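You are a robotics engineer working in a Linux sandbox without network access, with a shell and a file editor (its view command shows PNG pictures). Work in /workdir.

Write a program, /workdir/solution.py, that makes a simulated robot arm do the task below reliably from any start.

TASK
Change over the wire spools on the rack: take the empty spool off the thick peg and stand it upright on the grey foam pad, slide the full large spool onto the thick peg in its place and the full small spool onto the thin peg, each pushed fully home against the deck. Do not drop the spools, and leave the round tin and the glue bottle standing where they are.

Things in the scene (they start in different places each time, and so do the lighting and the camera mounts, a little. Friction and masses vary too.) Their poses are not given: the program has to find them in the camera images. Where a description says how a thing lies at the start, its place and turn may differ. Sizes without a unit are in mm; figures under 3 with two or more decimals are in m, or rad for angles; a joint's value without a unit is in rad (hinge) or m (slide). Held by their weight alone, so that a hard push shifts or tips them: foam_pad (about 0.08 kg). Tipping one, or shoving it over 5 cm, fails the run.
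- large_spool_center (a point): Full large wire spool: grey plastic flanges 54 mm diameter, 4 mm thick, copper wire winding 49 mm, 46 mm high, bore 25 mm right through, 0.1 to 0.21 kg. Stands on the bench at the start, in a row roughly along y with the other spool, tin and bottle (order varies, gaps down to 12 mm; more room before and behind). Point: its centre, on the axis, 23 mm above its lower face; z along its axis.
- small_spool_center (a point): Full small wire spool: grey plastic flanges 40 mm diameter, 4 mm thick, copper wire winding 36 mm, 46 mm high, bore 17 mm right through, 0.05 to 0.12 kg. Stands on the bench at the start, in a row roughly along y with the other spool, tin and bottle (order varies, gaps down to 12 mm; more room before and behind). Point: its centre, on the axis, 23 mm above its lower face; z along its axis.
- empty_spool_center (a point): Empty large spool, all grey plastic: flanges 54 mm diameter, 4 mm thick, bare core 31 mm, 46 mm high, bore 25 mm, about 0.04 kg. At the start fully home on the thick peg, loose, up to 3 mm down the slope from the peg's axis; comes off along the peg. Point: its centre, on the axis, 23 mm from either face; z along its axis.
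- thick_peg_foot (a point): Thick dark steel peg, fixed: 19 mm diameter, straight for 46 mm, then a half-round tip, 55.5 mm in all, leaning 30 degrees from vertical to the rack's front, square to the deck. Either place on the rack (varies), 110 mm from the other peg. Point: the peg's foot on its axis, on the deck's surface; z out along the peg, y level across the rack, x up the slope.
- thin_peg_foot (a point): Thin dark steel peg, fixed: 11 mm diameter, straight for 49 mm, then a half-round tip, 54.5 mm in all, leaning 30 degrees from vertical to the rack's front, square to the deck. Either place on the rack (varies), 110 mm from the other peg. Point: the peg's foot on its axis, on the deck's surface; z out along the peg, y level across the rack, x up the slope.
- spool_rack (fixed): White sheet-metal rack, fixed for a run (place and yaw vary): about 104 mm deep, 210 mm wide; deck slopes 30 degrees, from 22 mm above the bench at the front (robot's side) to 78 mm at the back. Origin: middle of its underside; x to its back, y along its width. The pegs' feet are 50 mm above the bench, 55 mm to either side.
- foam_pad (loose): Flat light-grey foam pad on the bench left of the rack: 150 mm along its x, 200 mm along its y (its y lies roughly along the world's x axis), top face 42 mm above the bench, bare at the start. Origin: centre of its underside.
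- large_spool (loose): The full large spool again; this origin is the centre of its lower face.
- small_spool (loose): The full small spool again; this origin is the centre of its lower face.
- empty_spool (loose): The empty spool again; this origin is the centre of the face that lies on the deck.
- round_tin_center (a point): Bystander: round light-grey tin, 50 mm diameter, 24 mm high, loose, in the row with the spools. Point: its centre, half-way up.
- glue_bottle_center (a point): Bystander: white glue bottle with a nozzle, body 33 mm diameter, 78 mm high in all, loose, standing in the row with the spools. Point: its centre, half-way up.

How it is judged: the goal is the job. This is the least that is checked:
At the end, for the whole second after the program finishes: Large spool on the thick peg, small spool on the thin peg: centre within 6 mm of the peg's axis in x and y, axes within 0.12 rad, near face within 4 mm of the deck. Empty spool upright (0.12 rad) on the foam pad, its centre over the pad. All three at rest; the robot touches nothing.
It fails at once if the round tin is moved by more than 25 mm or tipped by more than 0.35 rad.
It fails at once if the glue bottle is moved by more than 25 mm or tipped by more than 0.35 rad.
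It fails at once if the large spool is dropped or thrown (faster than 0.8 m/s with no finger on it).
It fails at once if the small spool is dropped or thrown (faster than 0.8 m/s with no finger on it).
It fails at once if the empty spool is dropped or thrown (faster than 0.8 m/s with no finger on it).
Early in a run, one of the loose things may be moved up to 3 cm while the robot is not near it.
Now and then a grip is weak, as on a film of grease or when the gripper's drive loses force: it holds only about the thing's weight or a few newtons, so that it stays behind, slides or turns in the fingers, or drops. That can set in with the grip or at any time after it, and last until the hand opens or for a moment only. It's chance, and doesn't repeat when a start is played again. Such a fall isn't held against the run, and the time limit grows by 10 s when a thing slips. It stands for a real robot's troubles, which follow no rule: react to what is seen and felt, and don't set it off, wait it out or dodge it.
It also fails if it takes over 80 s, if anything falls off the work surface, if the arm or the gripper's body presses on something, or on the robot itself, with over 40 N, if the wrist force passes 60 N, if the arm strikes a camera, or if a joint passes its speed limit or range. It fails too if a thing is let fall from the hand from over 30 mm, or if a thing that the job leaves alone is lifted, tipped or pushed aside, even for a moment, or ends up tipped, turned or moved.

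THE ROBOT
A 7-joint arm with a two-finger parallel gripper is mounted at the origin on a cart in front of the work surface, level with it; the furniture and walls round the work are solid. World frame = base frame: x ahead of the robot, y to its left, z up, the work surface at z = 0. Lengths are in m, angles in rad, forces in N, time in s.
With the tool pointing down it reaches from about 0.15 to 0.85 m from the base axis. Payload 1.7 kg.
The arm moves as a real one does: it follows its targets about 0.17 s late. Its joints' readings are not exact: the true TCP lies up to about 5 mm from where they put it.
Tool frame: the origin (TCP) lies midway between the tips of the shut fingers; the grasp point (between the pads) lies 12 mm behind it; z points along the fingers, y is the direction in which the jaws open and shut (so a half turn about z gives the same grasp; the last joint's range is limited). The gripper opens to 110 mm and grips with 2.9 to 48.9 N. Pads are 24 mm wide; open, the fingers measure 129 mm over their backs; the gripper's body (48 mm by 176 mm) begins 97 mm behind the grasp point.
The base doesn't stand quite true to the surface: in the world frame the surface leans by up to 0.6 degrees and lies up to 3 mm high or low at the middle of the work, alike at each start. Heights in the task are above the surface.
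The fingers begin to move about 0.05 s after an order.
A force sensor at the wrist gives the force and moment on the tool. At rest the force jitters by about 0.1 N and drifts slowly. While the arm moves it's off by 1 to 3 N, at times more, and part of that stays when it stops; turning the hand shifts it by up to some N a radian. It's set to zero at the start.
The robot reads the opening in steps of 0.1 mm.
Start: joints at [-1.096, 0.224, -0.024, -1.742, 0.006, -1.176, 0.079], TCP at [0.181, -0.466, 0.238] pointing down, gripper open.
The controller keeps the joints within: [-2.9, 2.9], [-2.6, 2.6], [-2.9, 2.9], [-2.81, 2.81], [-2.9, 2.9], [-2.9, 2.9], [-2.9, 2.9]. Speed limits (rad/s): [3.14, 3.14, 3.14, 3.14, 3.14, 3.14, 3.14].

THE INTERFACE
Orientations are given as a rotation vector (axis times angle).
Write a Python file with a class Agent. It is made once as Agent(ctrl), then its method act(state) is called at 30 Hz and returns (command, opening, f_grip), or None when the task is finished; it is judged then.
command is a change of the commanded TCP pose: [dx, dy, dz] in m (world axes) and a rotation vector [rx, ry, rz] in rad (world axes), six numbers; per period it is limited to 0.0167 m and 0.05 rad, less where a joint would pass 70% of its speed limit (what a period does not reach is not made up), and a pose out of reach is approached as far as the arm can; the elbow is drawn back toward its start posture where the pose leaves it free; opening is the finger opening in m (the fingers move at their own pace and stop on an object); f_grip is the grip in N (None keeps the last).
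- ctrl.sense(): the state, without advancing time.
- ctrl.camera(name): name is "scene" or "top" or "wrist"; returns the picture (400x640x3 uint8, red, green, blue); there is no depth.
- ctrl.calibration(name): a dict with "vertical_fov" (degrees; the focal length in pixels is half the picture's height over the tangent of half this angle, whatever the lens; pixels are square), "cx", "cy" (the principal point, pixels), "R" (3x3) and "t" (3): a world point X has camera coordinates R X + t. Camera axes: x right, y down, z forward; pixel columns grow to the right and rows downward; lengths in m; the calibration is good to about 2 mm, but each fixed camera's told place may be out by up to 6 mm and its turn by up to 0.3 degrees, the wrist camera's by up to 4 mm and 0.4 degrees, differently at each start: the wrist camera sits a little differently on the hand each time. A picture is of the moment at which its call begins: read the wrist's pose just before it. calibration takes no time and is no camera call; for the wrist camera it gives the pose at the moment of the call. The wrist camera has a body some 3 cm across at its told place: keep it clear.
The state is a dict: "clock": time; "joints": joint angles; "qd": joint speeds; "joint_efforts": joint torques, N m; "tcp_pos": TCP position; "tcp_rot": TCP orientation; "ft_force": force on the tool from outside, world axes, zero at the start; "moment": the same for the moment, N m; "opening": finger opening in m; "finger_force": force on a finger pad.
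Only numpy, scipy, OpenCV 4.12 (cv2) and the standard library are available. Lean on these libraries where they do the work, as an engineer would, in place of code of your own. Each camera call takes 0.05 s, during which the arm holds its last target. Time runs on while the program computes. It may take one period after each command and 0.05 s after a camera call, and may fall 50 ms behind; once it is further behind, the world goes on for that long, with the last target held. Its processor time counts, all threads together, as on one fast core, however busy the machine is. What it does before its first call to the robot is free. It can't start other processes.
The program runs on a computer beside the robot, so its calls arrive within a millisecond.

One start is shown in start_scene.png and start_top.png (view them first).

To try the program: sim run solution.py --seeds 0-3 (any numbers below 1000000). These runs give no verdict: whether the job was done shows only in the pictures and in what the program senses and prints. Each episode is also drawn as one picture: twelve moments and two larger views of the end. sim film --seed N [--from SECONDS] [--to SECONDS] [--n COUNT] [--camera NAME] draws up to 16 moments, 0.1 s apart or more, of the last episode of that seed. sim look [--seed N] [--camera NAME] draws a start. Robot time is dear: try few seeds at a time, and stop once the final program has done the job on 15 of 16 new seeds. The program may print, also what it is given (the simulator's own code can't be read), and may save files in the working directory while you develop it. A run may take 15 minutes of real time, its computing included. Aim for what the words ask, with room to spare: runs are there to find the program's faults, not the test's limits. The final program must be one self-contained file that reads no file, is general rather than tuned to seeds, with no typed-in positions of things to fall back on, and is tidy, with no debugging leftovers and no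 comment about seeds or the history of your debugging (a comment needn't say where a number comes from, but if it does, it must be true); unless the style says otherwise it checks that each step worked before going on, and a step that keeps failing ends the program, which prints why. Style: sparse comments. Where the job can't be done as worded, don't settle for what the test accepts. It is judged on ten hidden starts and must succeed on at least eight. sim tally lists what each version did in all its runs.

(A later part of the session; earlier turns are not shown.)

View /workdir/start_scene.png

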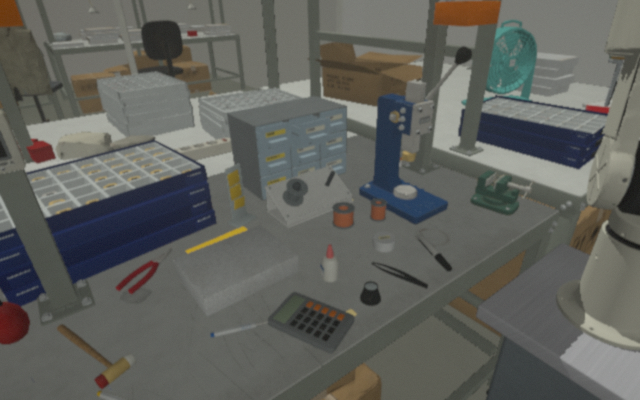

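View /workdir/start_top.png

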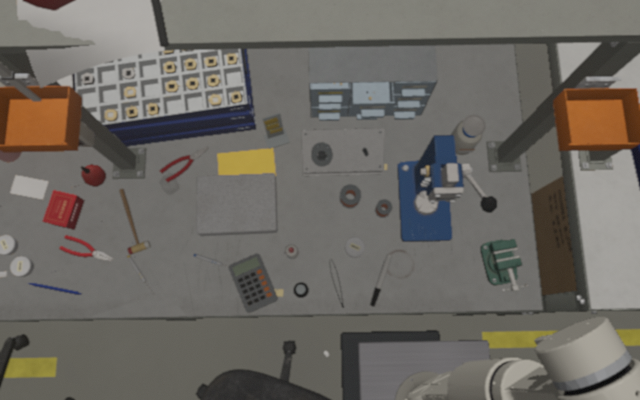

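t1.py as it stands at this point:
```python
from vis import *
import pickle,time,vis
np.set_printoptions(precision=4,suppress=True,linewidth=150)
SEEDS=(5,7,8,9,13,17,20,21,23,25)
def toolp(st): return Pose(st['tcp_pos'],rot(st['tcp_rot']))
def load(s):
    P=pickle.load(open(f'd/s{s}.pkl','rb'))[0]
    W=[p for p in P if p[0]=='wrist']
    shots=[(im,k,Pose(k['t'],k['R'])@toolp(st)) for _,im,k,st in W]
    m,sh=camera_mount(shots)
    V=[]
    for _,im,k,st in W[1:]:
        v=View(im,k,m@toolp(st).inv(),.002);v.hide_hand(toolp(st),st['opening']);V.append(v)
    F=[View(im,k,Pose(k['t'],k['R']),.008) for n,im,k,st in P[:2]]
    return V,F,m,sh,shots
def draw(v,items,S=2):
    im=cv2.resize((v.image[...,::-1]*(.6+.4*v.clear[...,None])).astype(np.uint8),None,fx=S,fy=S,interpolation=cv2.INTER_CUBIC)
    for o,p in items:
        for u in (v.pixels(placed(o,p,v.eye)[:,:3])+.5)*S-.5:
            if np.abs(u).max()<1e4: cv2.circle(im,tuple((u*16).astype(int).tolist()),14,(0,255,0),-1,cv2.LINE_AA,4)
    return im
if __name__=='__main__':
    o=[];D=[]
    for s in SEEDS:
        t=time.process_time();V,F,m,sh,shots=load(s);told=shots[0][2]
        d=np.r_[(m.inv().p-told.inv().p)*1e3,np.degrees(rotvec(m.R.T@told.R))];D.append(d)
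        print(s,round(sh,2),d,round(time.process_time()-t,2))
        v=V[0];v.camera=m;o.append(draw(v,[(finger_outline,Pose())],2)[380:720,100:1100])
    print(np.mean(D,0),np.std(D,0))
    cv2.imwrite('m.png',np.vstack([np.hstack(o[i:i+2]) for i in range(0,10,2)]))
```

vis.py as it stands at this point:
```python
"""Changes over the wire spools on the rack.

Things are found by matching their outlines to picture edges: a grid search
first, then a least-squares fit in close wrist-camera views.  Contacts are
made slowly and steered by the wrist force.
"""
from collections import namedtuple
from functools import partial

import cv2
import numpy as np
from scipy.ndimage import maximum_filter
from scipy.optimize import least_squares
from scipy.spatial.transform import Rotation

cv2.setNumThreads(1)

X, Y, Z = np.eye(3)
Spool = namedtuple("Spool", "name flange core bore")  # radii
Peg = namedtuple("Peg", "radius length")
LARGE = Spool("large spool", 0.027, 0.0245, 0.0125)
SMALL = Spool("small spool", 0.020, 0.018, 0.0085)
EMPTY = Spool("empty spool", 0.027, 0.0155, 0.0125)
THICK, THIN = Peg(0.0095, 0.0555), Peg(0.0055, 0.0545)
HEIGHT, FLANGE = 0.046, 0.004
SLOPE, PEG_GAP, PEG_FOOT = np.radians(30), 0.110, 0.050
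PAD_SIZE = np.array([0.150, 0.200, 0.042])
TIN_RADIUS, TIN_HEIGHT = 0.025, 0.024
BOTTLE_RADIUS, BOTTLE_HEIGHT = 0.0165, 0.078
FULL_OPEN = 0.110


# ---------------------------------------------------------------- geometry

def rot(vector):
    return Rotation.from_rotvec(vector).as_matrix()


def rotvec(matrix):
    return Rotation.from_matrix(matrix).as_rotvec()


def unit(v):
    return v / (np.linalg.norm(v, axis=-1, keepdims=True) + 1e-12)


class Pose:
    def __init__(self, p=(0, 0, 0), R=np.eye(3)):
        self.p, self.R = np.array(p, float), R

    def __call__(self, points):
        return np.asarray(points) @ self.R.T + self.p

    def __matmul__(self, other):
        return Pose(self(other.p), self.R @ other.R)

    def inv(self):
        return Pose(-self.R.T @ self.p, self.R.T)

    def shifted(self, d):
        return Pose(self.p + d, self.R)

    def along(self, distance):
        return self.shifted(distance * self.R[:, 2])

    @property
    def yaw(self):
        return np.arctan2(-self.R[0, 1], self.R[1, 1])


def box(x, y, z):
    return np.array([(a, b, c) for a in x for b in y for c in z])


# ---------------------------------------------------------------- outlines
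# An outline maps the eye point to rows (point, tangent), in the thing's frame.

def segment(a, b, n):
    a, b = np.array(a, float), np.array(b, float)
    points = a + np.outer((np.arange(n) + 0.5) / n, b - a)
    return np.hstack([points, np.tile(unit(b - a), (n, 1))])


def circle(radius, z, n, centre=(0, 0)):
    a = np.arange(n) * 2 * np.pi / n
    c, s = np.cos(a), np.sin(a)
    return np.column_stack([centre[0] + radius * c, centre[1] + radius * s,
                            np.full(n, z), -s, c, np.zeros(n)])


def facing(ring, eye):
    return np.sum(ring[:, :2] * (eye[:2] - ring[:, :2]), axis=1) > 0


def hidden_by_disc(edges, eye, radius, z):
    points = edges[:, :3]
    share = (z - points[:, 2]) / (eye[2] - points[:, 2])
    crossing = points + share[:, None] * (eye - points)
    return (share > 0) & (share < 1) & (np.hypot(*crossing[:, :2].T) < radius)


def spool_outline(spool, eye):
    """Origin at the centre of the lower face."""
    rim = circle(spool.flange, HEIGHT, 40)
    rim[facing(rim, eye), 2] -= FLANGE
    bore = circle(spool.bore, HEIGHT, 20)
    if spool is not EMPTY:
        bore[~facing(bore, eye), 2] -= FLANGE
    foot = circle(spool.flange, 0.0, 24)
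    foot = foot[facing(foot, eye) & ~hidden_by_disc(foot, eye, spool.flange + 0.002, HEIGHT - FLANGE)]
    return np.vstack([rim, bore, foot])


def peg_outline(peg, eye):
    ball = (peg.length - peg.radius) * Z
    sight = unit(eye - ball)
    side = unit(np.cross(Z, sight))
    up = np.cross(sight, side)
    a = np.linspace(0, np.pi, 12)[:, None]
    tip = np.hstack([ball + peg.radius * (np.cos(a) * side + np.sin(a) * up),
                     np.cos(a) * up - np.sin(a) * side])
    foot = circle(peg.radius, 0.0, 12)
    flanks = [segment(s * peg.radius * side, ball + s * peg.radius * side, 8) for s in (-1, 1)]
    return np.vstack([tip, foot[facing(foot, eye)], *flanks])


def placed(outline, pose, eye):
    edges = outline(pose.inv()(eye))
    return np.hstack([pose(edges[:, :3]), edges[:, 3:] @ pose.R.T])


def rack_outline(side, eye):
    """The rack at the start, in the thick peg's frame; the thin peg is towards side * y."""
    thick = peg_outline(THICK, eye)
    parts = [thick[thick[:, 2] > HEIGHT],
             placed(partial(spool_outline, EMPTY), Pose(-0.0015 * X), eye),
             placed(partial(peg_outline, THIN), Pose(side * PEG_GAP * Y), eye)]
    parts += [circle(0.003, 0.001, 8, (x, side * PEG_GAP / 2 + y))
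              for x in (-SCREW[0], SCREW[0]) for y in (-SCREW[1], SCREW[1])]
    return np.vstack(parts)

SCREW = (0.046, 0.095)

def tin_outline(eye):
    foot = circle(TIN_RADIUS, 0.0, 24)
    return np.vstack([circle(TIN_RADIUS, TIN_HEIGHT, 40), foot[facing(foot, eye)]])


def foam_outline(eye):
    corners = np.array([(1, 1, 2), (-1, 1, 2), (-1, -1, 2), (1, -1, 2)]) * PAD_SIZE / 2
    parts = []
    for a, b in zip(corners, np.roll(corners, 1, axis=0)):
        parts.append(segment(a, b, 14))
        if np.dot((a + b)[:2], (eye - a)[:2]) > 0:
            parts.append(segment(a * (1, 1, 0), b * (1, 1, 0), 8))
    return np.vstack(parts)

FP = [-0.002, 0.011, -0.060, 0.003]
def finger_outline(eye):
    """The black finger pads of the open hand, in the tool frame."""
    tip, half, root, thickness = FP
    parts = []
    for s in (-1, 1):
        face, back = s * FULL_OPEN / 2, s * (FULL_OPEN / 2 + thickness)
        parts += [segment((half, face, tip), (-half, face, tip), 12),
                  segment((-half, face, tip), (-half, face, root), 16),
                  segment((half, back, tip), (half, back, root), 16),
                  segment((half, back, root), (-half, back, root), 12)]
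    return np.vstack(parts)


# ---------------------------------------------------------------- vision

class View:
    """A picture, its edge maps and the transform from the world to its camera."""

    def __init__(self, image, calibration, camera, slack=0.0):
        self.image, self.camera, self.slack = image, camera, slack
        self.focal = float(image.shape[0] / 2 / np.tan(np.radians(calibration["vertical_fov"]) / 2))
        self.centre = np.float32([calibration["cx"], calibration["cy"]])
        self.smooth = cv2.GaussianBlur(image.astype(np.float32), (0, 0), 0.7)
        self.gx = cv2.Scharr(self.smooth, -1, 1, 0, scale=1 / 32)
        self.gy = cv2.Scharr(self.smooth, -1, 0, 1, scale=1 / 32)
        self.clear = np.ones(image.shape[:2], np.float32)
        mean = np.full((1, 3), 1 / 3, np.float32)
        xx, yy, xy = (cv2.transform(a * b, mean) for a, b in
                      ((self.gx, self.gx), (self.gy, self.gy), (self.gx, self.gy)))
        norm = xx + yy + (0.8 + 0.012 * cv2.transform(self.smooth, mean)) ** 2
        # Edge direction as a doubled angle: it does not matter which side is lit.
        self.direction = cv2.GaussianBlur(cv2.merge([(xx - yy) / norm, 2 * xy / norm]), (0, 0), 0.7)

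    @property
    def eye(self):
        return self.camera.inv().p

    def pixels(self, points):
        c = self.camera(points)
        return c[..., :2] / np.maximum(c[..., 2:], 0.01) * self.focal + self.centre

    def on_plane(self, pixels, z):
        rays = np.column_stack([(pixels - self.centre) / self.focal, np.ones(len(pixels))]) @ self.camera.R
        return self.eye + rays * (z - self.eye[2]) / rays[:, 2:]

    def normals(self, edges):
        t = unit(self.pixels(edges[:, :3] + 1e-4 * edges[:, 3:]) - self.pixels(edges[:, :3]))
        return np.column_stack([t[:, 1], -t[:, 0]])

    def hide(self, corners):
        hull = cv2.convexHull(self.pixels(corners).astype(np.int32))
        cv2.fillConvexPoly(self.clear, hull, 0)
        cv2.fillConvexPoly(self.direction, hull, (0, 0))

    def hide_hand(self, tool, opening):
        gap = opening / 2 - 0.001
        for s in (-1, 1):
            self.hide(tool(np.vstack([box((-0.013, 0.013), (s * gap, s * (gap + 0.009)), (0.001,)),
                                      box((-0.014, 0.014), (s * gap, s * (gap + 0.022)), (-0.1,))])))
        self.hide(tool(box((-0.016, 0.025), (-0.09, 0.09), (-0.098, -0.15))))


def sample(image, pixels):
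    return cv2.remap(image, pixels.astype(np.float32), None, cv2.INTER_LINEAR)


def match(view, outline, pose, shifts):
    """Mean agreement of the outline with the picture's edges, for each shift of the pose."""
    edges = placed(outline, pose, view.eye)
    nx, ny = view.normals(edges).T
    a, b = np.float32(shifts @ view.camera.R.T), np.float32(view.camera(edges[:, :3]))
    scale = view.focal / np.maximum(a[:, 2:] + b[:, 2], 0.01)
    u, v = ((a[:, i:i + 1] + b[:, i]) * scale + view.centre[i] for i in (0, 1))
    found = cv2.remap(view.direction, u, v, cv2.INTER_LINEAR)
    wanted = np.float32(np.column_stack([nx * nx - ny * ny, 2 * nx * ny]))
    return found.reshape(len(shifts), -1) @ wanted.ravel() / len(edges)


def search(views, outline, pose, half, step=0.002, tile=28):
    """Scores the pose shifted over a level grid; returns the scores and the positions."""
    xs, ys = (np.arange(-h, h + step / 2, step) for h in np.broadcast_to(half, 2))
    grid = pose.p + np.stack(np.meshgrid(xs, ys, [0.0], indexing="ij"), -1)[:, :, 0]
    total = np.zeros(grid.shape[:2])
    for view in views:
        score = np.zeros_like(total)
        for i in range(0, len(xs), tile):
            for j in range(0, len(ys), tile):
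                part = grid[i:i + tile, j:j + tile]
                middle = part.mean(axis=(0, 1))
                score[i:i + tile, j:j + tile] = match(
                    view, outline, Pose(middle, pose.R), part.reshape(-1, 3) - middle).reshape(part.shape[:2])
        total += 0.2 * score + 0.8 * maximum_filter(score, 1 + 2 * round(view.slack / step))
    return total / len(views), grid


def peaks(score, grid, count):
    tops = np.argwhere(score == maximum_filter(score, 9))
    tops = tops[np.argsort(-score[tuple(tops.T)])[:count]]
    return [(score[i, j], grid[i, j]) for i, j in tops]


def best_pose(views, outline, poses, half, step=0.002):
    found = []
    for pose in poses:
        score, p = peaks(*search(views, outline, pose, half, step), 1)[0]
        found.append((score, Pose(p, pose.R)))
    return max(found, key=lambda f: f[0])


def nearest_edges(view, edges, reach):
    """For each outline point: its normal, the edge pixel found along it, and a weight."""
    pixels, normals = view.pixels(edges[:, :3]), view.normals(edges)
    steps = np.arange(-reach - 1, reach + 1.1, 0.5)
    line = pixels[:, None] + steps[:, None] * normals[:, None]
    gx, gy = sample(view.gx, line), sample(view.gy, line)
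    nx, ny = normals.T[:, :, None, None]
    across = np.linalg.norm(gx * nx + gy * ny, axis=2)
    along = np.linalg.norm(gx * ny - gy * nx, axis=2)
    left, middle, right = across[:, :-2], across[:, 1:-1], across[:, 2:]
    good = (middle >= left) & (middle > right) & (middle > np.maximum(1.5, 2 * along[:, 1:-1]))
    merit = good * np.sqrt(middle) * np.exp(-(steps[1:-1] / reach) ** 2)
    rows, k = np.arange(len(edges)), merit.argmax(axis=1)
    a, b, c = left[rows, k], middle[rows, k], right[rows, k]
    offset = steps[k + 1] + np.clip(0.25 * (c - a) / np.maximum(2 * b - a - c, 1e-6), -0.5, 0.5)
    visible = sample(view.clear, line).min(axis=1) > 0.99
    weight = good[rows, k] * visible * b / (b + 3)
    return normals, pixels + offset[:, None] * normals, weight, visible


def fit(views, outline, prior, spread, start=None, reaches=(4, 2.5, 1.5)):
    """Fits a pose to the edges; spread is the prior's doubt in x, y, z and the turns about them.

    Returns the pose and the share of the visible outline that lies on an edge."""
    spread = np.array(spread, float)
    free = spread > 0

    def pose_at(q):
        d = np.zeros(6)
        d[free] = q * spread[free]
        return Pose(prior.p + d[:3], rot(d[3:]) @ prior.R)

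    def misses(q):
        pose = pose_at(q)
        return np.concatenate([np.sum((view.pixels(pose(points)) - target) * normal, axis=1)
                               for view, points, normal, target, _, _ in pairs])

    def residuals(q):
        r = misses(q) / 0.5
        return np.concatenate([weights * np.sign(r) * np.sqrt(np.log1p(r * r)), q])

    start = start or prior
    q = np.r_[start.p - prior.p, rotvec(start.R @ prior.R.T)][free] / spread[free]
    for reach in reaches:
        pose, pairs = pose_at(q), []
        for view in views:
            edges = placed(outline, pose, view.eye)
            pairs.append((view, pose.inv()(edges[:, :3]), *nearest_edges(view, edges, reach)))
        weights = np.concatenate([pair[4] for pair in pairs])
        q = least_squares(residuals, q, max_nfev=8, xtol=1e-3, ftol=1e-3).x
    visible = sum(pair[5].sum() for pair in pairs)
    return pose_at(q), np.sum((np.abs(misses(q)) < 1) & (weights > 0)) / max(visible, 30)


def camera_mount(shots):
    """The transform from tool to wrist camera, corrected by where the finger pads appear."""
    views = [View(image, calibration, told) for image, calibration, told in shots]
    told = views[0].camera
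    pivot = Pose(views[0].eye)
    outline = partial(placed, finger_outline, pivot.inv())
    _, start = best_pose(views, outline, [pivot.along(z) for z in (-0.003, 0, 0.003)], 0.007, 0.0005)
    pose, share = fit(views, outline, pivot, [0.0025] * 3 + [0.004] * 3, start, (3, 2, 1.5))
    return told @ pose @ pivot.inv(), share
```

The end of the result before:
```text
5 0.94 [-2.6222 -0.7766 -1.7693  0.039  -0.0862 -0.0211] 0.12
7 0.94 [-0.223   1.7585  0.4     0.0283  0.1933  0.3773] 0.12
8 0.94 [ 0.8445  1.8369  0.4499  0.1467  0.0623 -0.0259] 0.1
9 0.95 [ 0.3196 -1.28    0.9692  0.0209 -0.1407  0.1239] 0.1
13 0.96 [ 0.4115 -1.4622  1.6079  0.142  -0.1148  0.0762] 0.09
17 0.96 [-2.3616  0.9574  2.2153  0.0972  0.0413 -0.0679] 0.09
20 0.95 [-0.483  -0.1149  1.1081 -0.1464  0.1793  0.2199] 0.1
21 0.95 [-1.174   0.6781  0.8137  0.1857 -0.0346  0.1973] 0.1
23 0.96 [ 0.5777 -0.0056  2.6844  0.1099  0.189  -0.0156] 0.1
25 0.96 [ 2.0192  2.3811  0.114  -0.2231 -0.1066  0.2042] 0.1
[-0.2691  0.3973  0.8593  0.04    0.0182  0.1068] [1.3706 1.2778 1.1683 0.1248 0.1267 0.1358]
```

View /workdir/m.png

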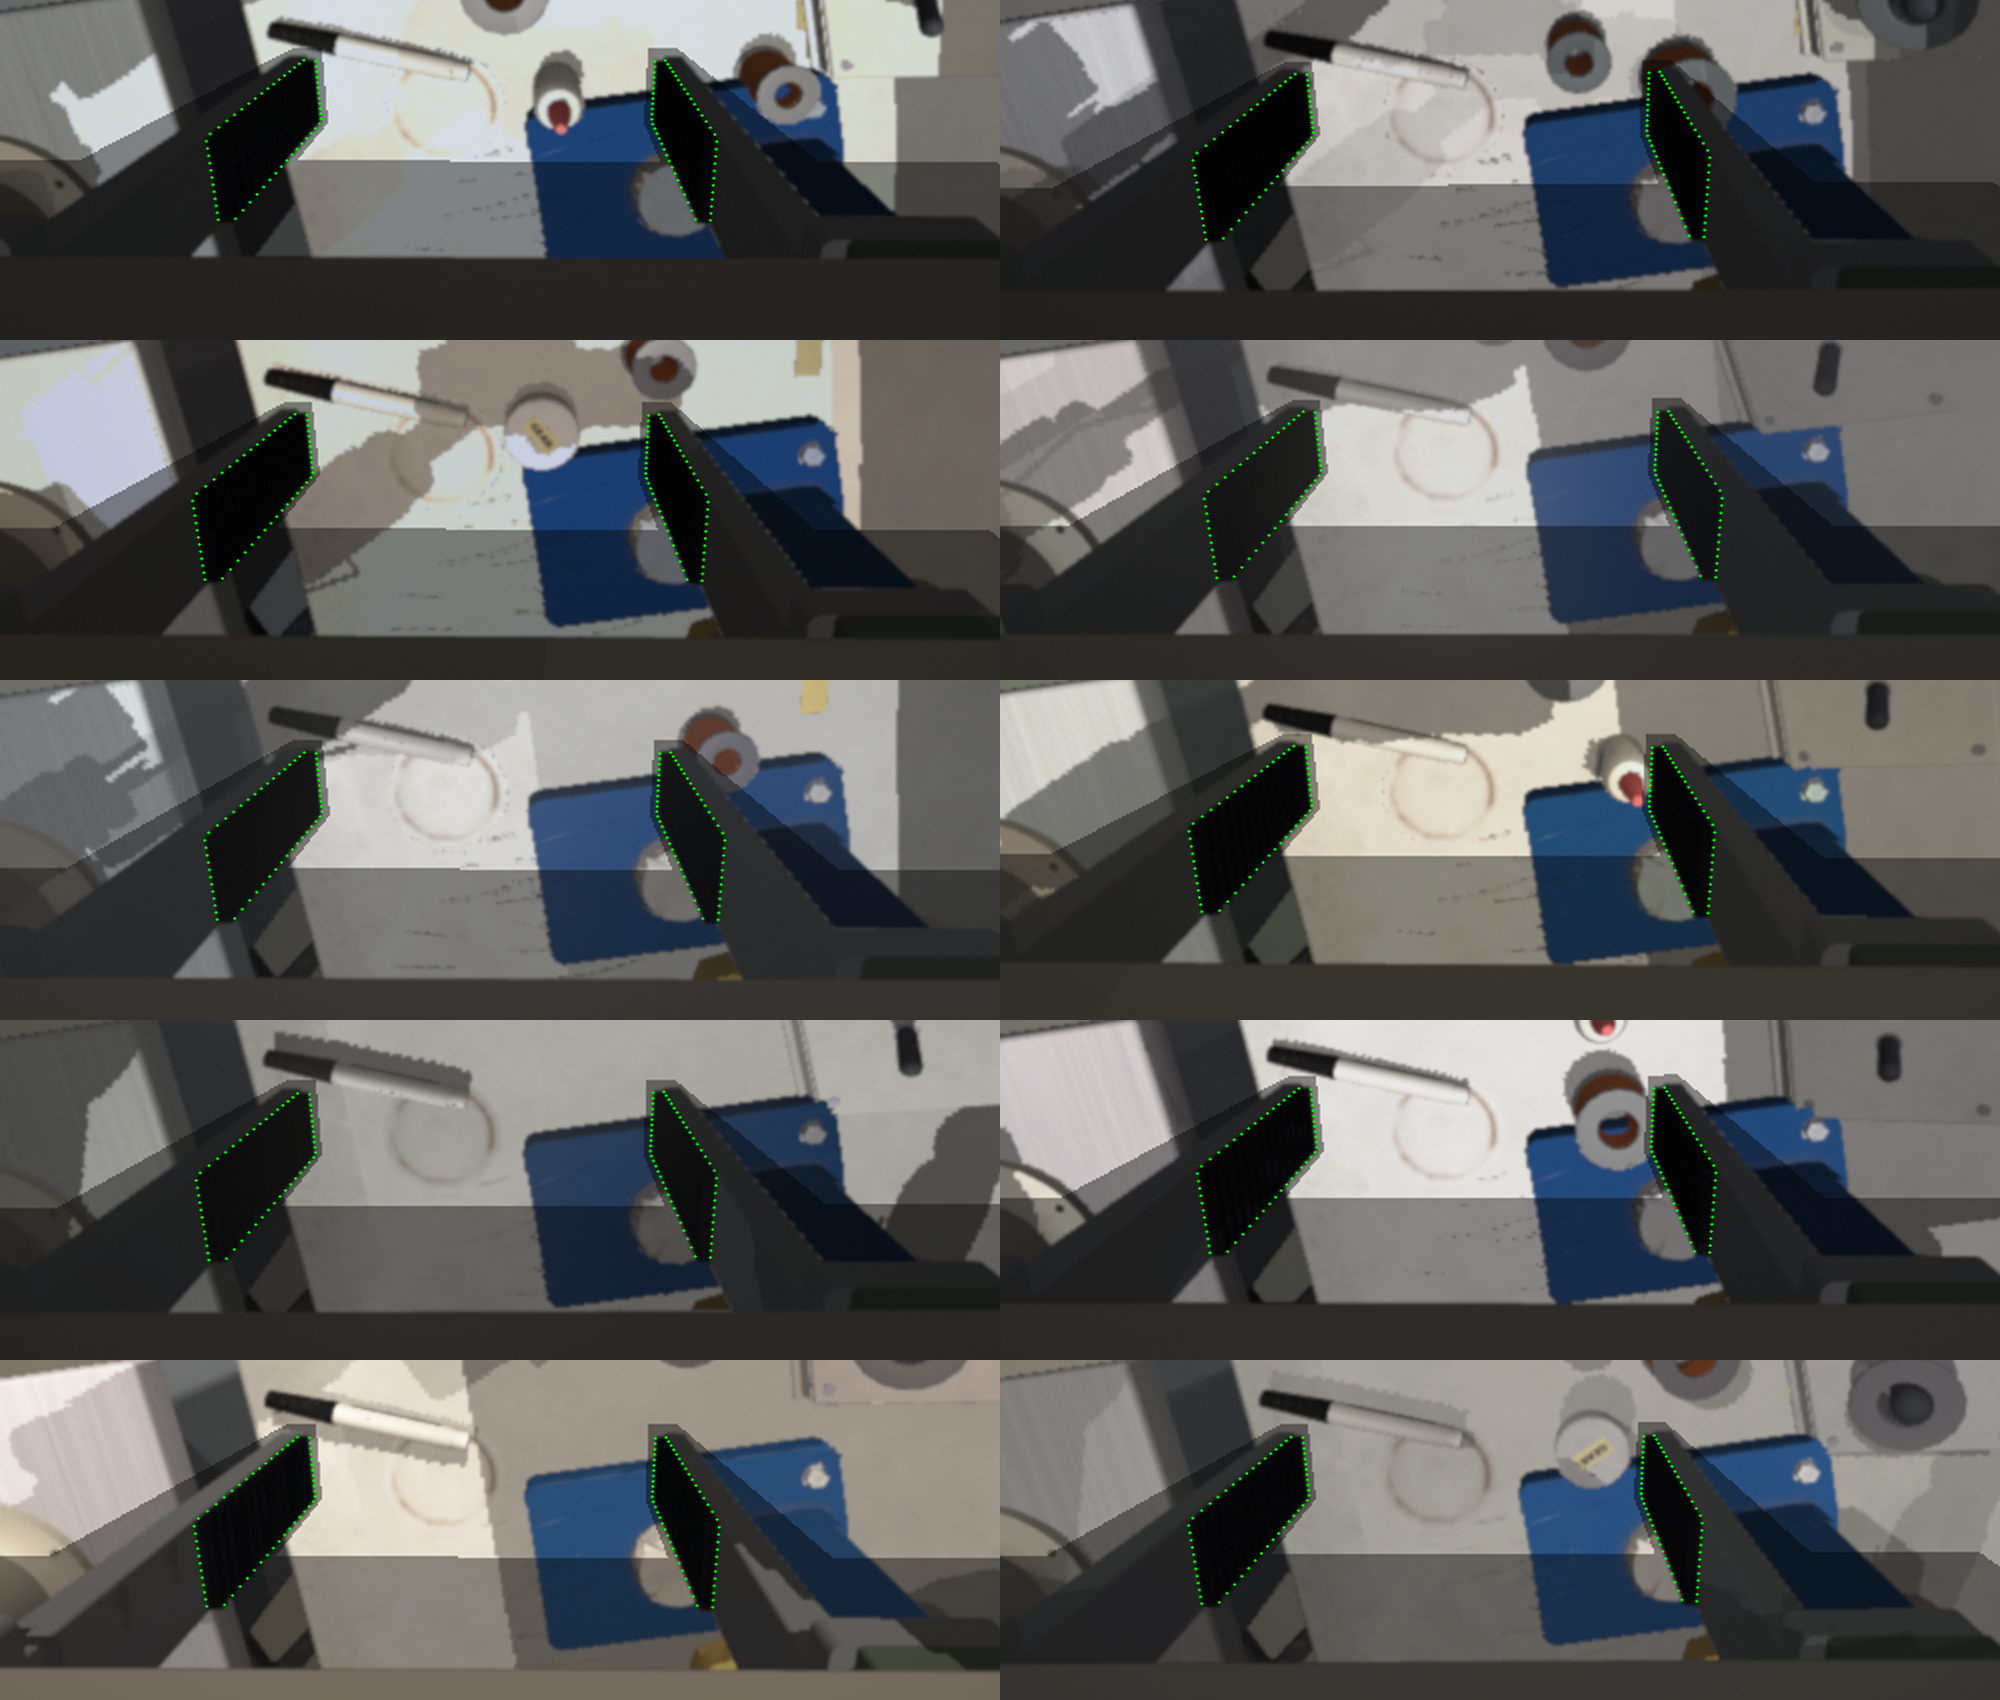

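```bash
cd /workdir; sed -i 's/FP = \[-0.002, 0.011, -0.060, 0.003\]/FP = [-0.0025, 0.011, -0.0605, 0.003]/; s/box((-0.016, 0.025), (-0.09, 0.09), (-0.098, -0.15))/box((-0.016, 0.025), (-0.09, 0.09), (-0.12, -0.15))/' vis.py
cat >> vis.py <<'E'


def bottle_outline(eye):
    foot = circle(BOTTLE_RADIUS, 0.0, 16)
    shoulder = circle(BOTTLE_RADIUS, SHOULDER, 24)
    side = unit(np.cross(Z, eye))
    flanks = [segment(s * BOTTLE_RADIUS * side, s * BOTTLE_RADIUS * side + SHOULDER * Z, 6) for s in (-1, 1)]
    nozzle = [segment(s * 0.006 * side + 0.056 * Z, s * 0.003 * side + BOTTLE_HEIGHT * Z, 5) for s in (-1, 1)]
    return np.vstack([foot[facing(foot, eye)], shoulder[~facing(shoulder, eye)], *flanks, *nozzle])
SHOULDER=.046

def redness(views, points):
    """How far the colour at the points goes from grey to red or copper, 0 to 1."""
    total = 0
    for view in views:
        r, g, b = np.moveaxis(sample(view.smooth, view.pixels(points)), -1, 0)
        total = total + np.clip((r - np.maximum(g, b)) / (r + 15) / 0.3 - 0.3, 0, 1)
    return total / len(views)
E
cat > t2.py <<'E'
from t1 import *
def deck(yaw): return rot(yaw*Z)@rot(-SLOPE*Y)
o=[]
for s in SEEDS:
    V,F,m,sh,shots=load(s);items=[];print('seed',s)
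    for name,ol,h in (('L',partial(spool_outline,LARGE),.04),('S',partial(spool_outline,SMALL),.04),('T',tin_outline,0),('B',bottle_outline,.066)):
        t=time.process_time()
        sc,g=search(V+F,ol,Pose((.42,.21,0)),(.14,.23))
        red=redness(V+F,g+(h if name=='B' else .035)*Z)
        pk=peaks(sc,g,3);p,sh=fit(V,ol,Pose(pk[0][1]),[.005,.005,.003,0,0,0]);items.append((ol,p))
        print(' ',name,[(round(float(a),2),round(float(maximum_filter(red,3)[np.all(g==b,-1)][0]),2)) for a,b in pk],p.p,round(sh,2),round(time.process_time()-t,2))
    t=time.process_time()
    sc,g=search(V[:2]+F,partial(spool_outline,EMPTY),Pose((.58,.2,PEG_FOOT),deck(0.1)),(.11,.18))
    pk=peaks(sc,g,3);c=pk[0][1]
    r=[(best_pose(V[:2],partial(rack_outline,sd),[Pose(c,deck(y)) for y in np.arange(-.5,.51,.04)],.008),sd) for sd in(-1,1)]
    (a,p),sd=max(r,key=lambda x:x[0][0]);ol=partial(rack_outline,sd)
    p,sh=fit(V[:2],ol,p,[.005,.005,.003,0,0,.05]);items.append((ol,p))
    print('  R',[round(float(a),2) for a,b in pk],[round(x[0][0],2) for x in r],p.p,round(p.yaw,3),round(sh,2),round(time.process_time()-t,2))
    t=time.process_time()
    a,p=best_pose(V[1:]+F,foam_outline,[Pose((.47,.5,0),rot(y*Z)) for y in np.arange(-.16,.17,.04)],(.1,.12),.003)
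    p,sh=fit(V[1:],foam_outline,p,[.005,.005,.003,0,0,.05]);items.append((foam_outline,p))
    print('  P',round(a,2),p.p,round(p.yaw,3),round(sh,2),round(time.process_time()-t,2))
    o.append(np.hstack([draw(V[0],items)[:640,300:1200],draw(V[1],items)[:640,300:1000],draw(V[2],items)[:640,450:900]]))
for j in range(3): cv2.imwrite(f'm{j}.png',np.vstack(o[j*3:j*3+3+(j==2)]))
E
python3 t2.py
```

View /workdir/m0.png

```text
seed 5
  L [(0.56, 0.18), (0.27, 0.0), (0.26, 0.0)] [0.3959 0.1304 0.0016] 0.71 0.18
  S [(0.45, 0.13), (0.33, 0.0), (0.29, 0.0)] [0.3997 0.1348 0.0007] 0.37 0.17
  T [(0.58, 0.0), (0.45, 0.08), (0.35, 0.0)] [ 0.3698  0.303  -0.001 ] 0.69 0.14
  B [(0.38, 0.0), (0.33, 0.41), (0.29, 0.19)] [0.2803 0.2962 0.0002] 0.23 0.16
  R [0.56, 0.21, 0.16] [np.float64(0.45), np.float64(0.33)] [0.6323 0.1993 0.0463] 0.088 0.61 0.16
  P 0.56 [ 0.4882  0.3954 -0.0024] -0.002 0.87 0.22
seed 7
  L [(0.36, 0.04), (0.31, 0.3), (0.3, 0.29)] [ 0.5038  0.0477 -0.0024] 0.55 0.19
  S [(0.53, 0.15), (0.36, 0.4), (0.33, 0.06)] [ 0.4365  0.0833 -0.0002] 0.66 0.18
  T [(0.56, 0.0), (0.36, 0.29), (0.36, 0.0)] [0.4185 0.2203 0.0006] 0.74 0.14
  B [(0.51, 0.69), (0.42, 0.2), (0.39, 0.0)] [0.5221 0.1888 0.0004] 0.63 0.16
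  R [0.44, 0.25, 0.2] [np.float64(0.21), np.float64(0.42)] [0.6379 0.105  0.0458] 0.057 0.68 0.16
  P 0.45 [ 0.492   0.4015 -0.0007] -0.049 0.31 0.24
seed 8
  L [(0.67, 0.39), (0.34, 0.0), (0.34, 0.0)] [0.4564 0.2463 0.0017] 0.68 0.17
  S [(0.54, 0.46), (0.48, 0.46), (0.42, 0.4)] [ 0.4902  0.0972 -0.0013] 0.72 0.19
  T [(0.53, 0.53), (0.51, 0.0), (0.41, 0.46)] [0.4562 0.2388 0.0062] 0.42 0.14
  B [(0.51, 0.72), (0.4, 0.0), (0.38, 0.25)] [0.4359 0.3245 0.0026] 0.61 0.16
  R [0.66, 0.25, 0.18] [np.float64(0.48), np.float64(0.38)] [0.5538 0.2829 0.0469] 0.236 0.67 0.17
  P 0.6 [ 0.4905  0.4649 -0.0027] 0.025 0.87 0.24
seed 9
  L [(0.5, 0.25), (0.32, 0.0), (0.31, 0.0)] [ 0.4448  0.1284 -0.0016] 0.72 0.17
  S [(0.48, 0.07), (0.35, 0.16), (0.32, 0.0)] [ 0.3905  0.144  -0.003 ] 0.69 0.17
  T [(0.64, 0.0), (0.35, 0.16), (0.34, 0.0)] [ 0.3966  0.263  -0.0007] 0.64 0.14
  B [(0.44, 0.63), (0.37, 0.0), (0.36, 0.08)] [0.4036 0.3499 0.0022] 0.56 0.16
  R [0.66, 0.24, 0.15] [np.float64(0.51), np.float64(0.35)] [0.5581 0.2022 0.0476] 0.236 0.71 0.16
  P 0.47 [ 0.5358  0.4099 -0.0024] -0.021 0.77 0.22
seed 13
  L [(0.63, 0.22), (0.3, 0.0), (0.26, 0.0)] [ 0.4628  0.2133 -0.0021] 0.56 0.18
  S [(0.48, 0.07), (0.41, 0.3), (0.33, 0.0)] [0.4628 0.22   0.0026] 0.29 0.18
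  T [(0.66, 0.0), (0.52, 0.08), (0.34, 0.0)] [ 0.3684  0.2855 -0.0003] 0.68 0.12
  B [(0.49, 0.92), (0.38, 0.0), (0.33, 0.15)] [ 0.4611  0.291  -0.0005] 0.45 0.15
  R [0.54, 0.27, 0.27] [np.float64(0.25), np.float64(0.45)] [0.5827 0.1702 0.0467] 0.07 0.67 0.17
  P 0.39 [ 0.4873  0.4993 -0.0029] 0.008 0.26 0.25
seed 17
  L [(0.52, 0.22), (0.29, 0.35), (0.26, 0.0)] [ 0.4349  0.1339 -0.0013] 0.6 0.18
  S [(0.42, 0.16), (0.41, 0.37), (0.39, 0.11)] [ 0.4293  0.1395 -0.0006] 0.35 0.17
  T [(0.55, 0.0), (0.43, 0.2), (0.35, 0.21)] [ 0.4211  0.2589 -0.0015] 0.46 0.13
  B [(0.36, 0.0), (0.36, 0.0), (0.32, 0.3)] [0.5074 0.231  0.0025] 0.2 0.17
  R [0.61, 0.22, 0.17] [np.float64(0.43), np.float64(0.28)] [0.5998 0.1996 0.0468] 0.118 0.64 0.18
  P 0.48 [ 0.5034  0.3822 -0.0026] -0.033 0.68 0.23
seed 20
  L [(0.56, 0.13), (0.26, 0.0), (0.22, 0.18)] [0.414  0.1649 0.0014] 0.63 0.2
  S [(0.39, 0.19), (0.39, 0.22), (0.37, 0.44)] [ 0.4067  0.1667 -0.0007] 0.31 0.19
  T [(0.5, 0.0), (0.4, 0.13), (0.32, 0.0)] [ 0.3847  0.2883 -0.0002] 0.61 0.13
  B [(0.38, 0.0), (0.37, 0.77), (0.32, 0.13)] [0.2797 0.2948 0.0005] 0.2 0.16
  R [0.65, 0.2, 0.17] [np.float64(0.43), np.float64(0.31)] [0.6117 0.1957 0.0471] 0.171 0.58 0.19
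  P 0.51 [ 0.4881  0.465  -0.0061] -0.002 0.69 0.25
seed 21
  L [(0.41, 0.0), (0.37, 0.3), (0.29, 0.0)] [ 0.4546  0.0473 -0.0002] 0.71 0.17
  S [(0.68, 0.35), (0.34, 0.0), (0.34, 0.06)] [0.4055 0.2632 0.0029] 0.67 0.18
  T [(0.53, 0.0), (0.48, 0.45), (0.37, 0.09)] [ 0.4748  0.2368 -0.0008] 0.68 0.15
  B [(0.51, 0.39), (0.4, 0.6), (0.38, 0.0)] [0.4086 0.2622 0.0032] 0.43 0.17
  R [0.6, 0.25, 0.17] [np.float64(0.44), np.float64(0.29)] [0.615  0.1904 0.0465] 0.034 0.63 0.16
  P 0.51 [ 0.5207  0.4148 -0.0031] -0.009 0.83 0.24
seed 23
  L [(0.59, 0.3), (0.3, 0.21), (0.28, 0.0)] [ 0.5066  0.1361 -0.0022] 0.7 0.18
  S [(0.64, 0.68), (0.4, 0.16), (0.33, 0.0)] [0.3494 0.3169 0.0012] 0.64 0.17
  T [(0.47, 0.0), (0.4, 0.25), (0.35, 0.0)] [ 0.4558  0.2849 -0.0002] 0.49 0.13
  B [(0.45, 0.09), (0.37, 0.8), (0.37, 0.0)] [0.3488 0.3189 0.0038] 0.38 0.16
  R [0.58, 0.28, 0.18] [np.float64(0.25), np.float64(0.47)] [0.6311 0.1194 0.0459] 0.02 0.68 0.18
  P 0.42 [ 0.5131  0.4085 -0.0087] -0.049 0.57 0.23
seed 25
  L [(0.56, 0.5), (0.25, 0.11), (0.24, 0.0)] [ 0.5137  0.1132 -0.0021] 0.74 0.17
  S [(0.54, 0.34), (0.4, 0.17), (0.28, 0.51)] [ 0.4332  0.146  -0.001 ] 0.75 0.17
  T [(0.43, 0.0), (0.42, 0.31), (0.34, 0.0)] [0.4455 0.0544 0.    ] 0.73 0.14
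  B [(0.48, 0.86), (0.45, 0.22), (0.33, 0.0)] [0.4216 0.2926 0.003 ] 0.5 0.17
  R [0.52, 0.26, 0.17] [np.float64(0.23), np.float64(0.45)] [0.6339 0.0836 0.047 ] 0.091 0.7 0.17
  P 0.41 [ 0.5095  0.431  -0.0031] -0.014 0.61 0.23
```

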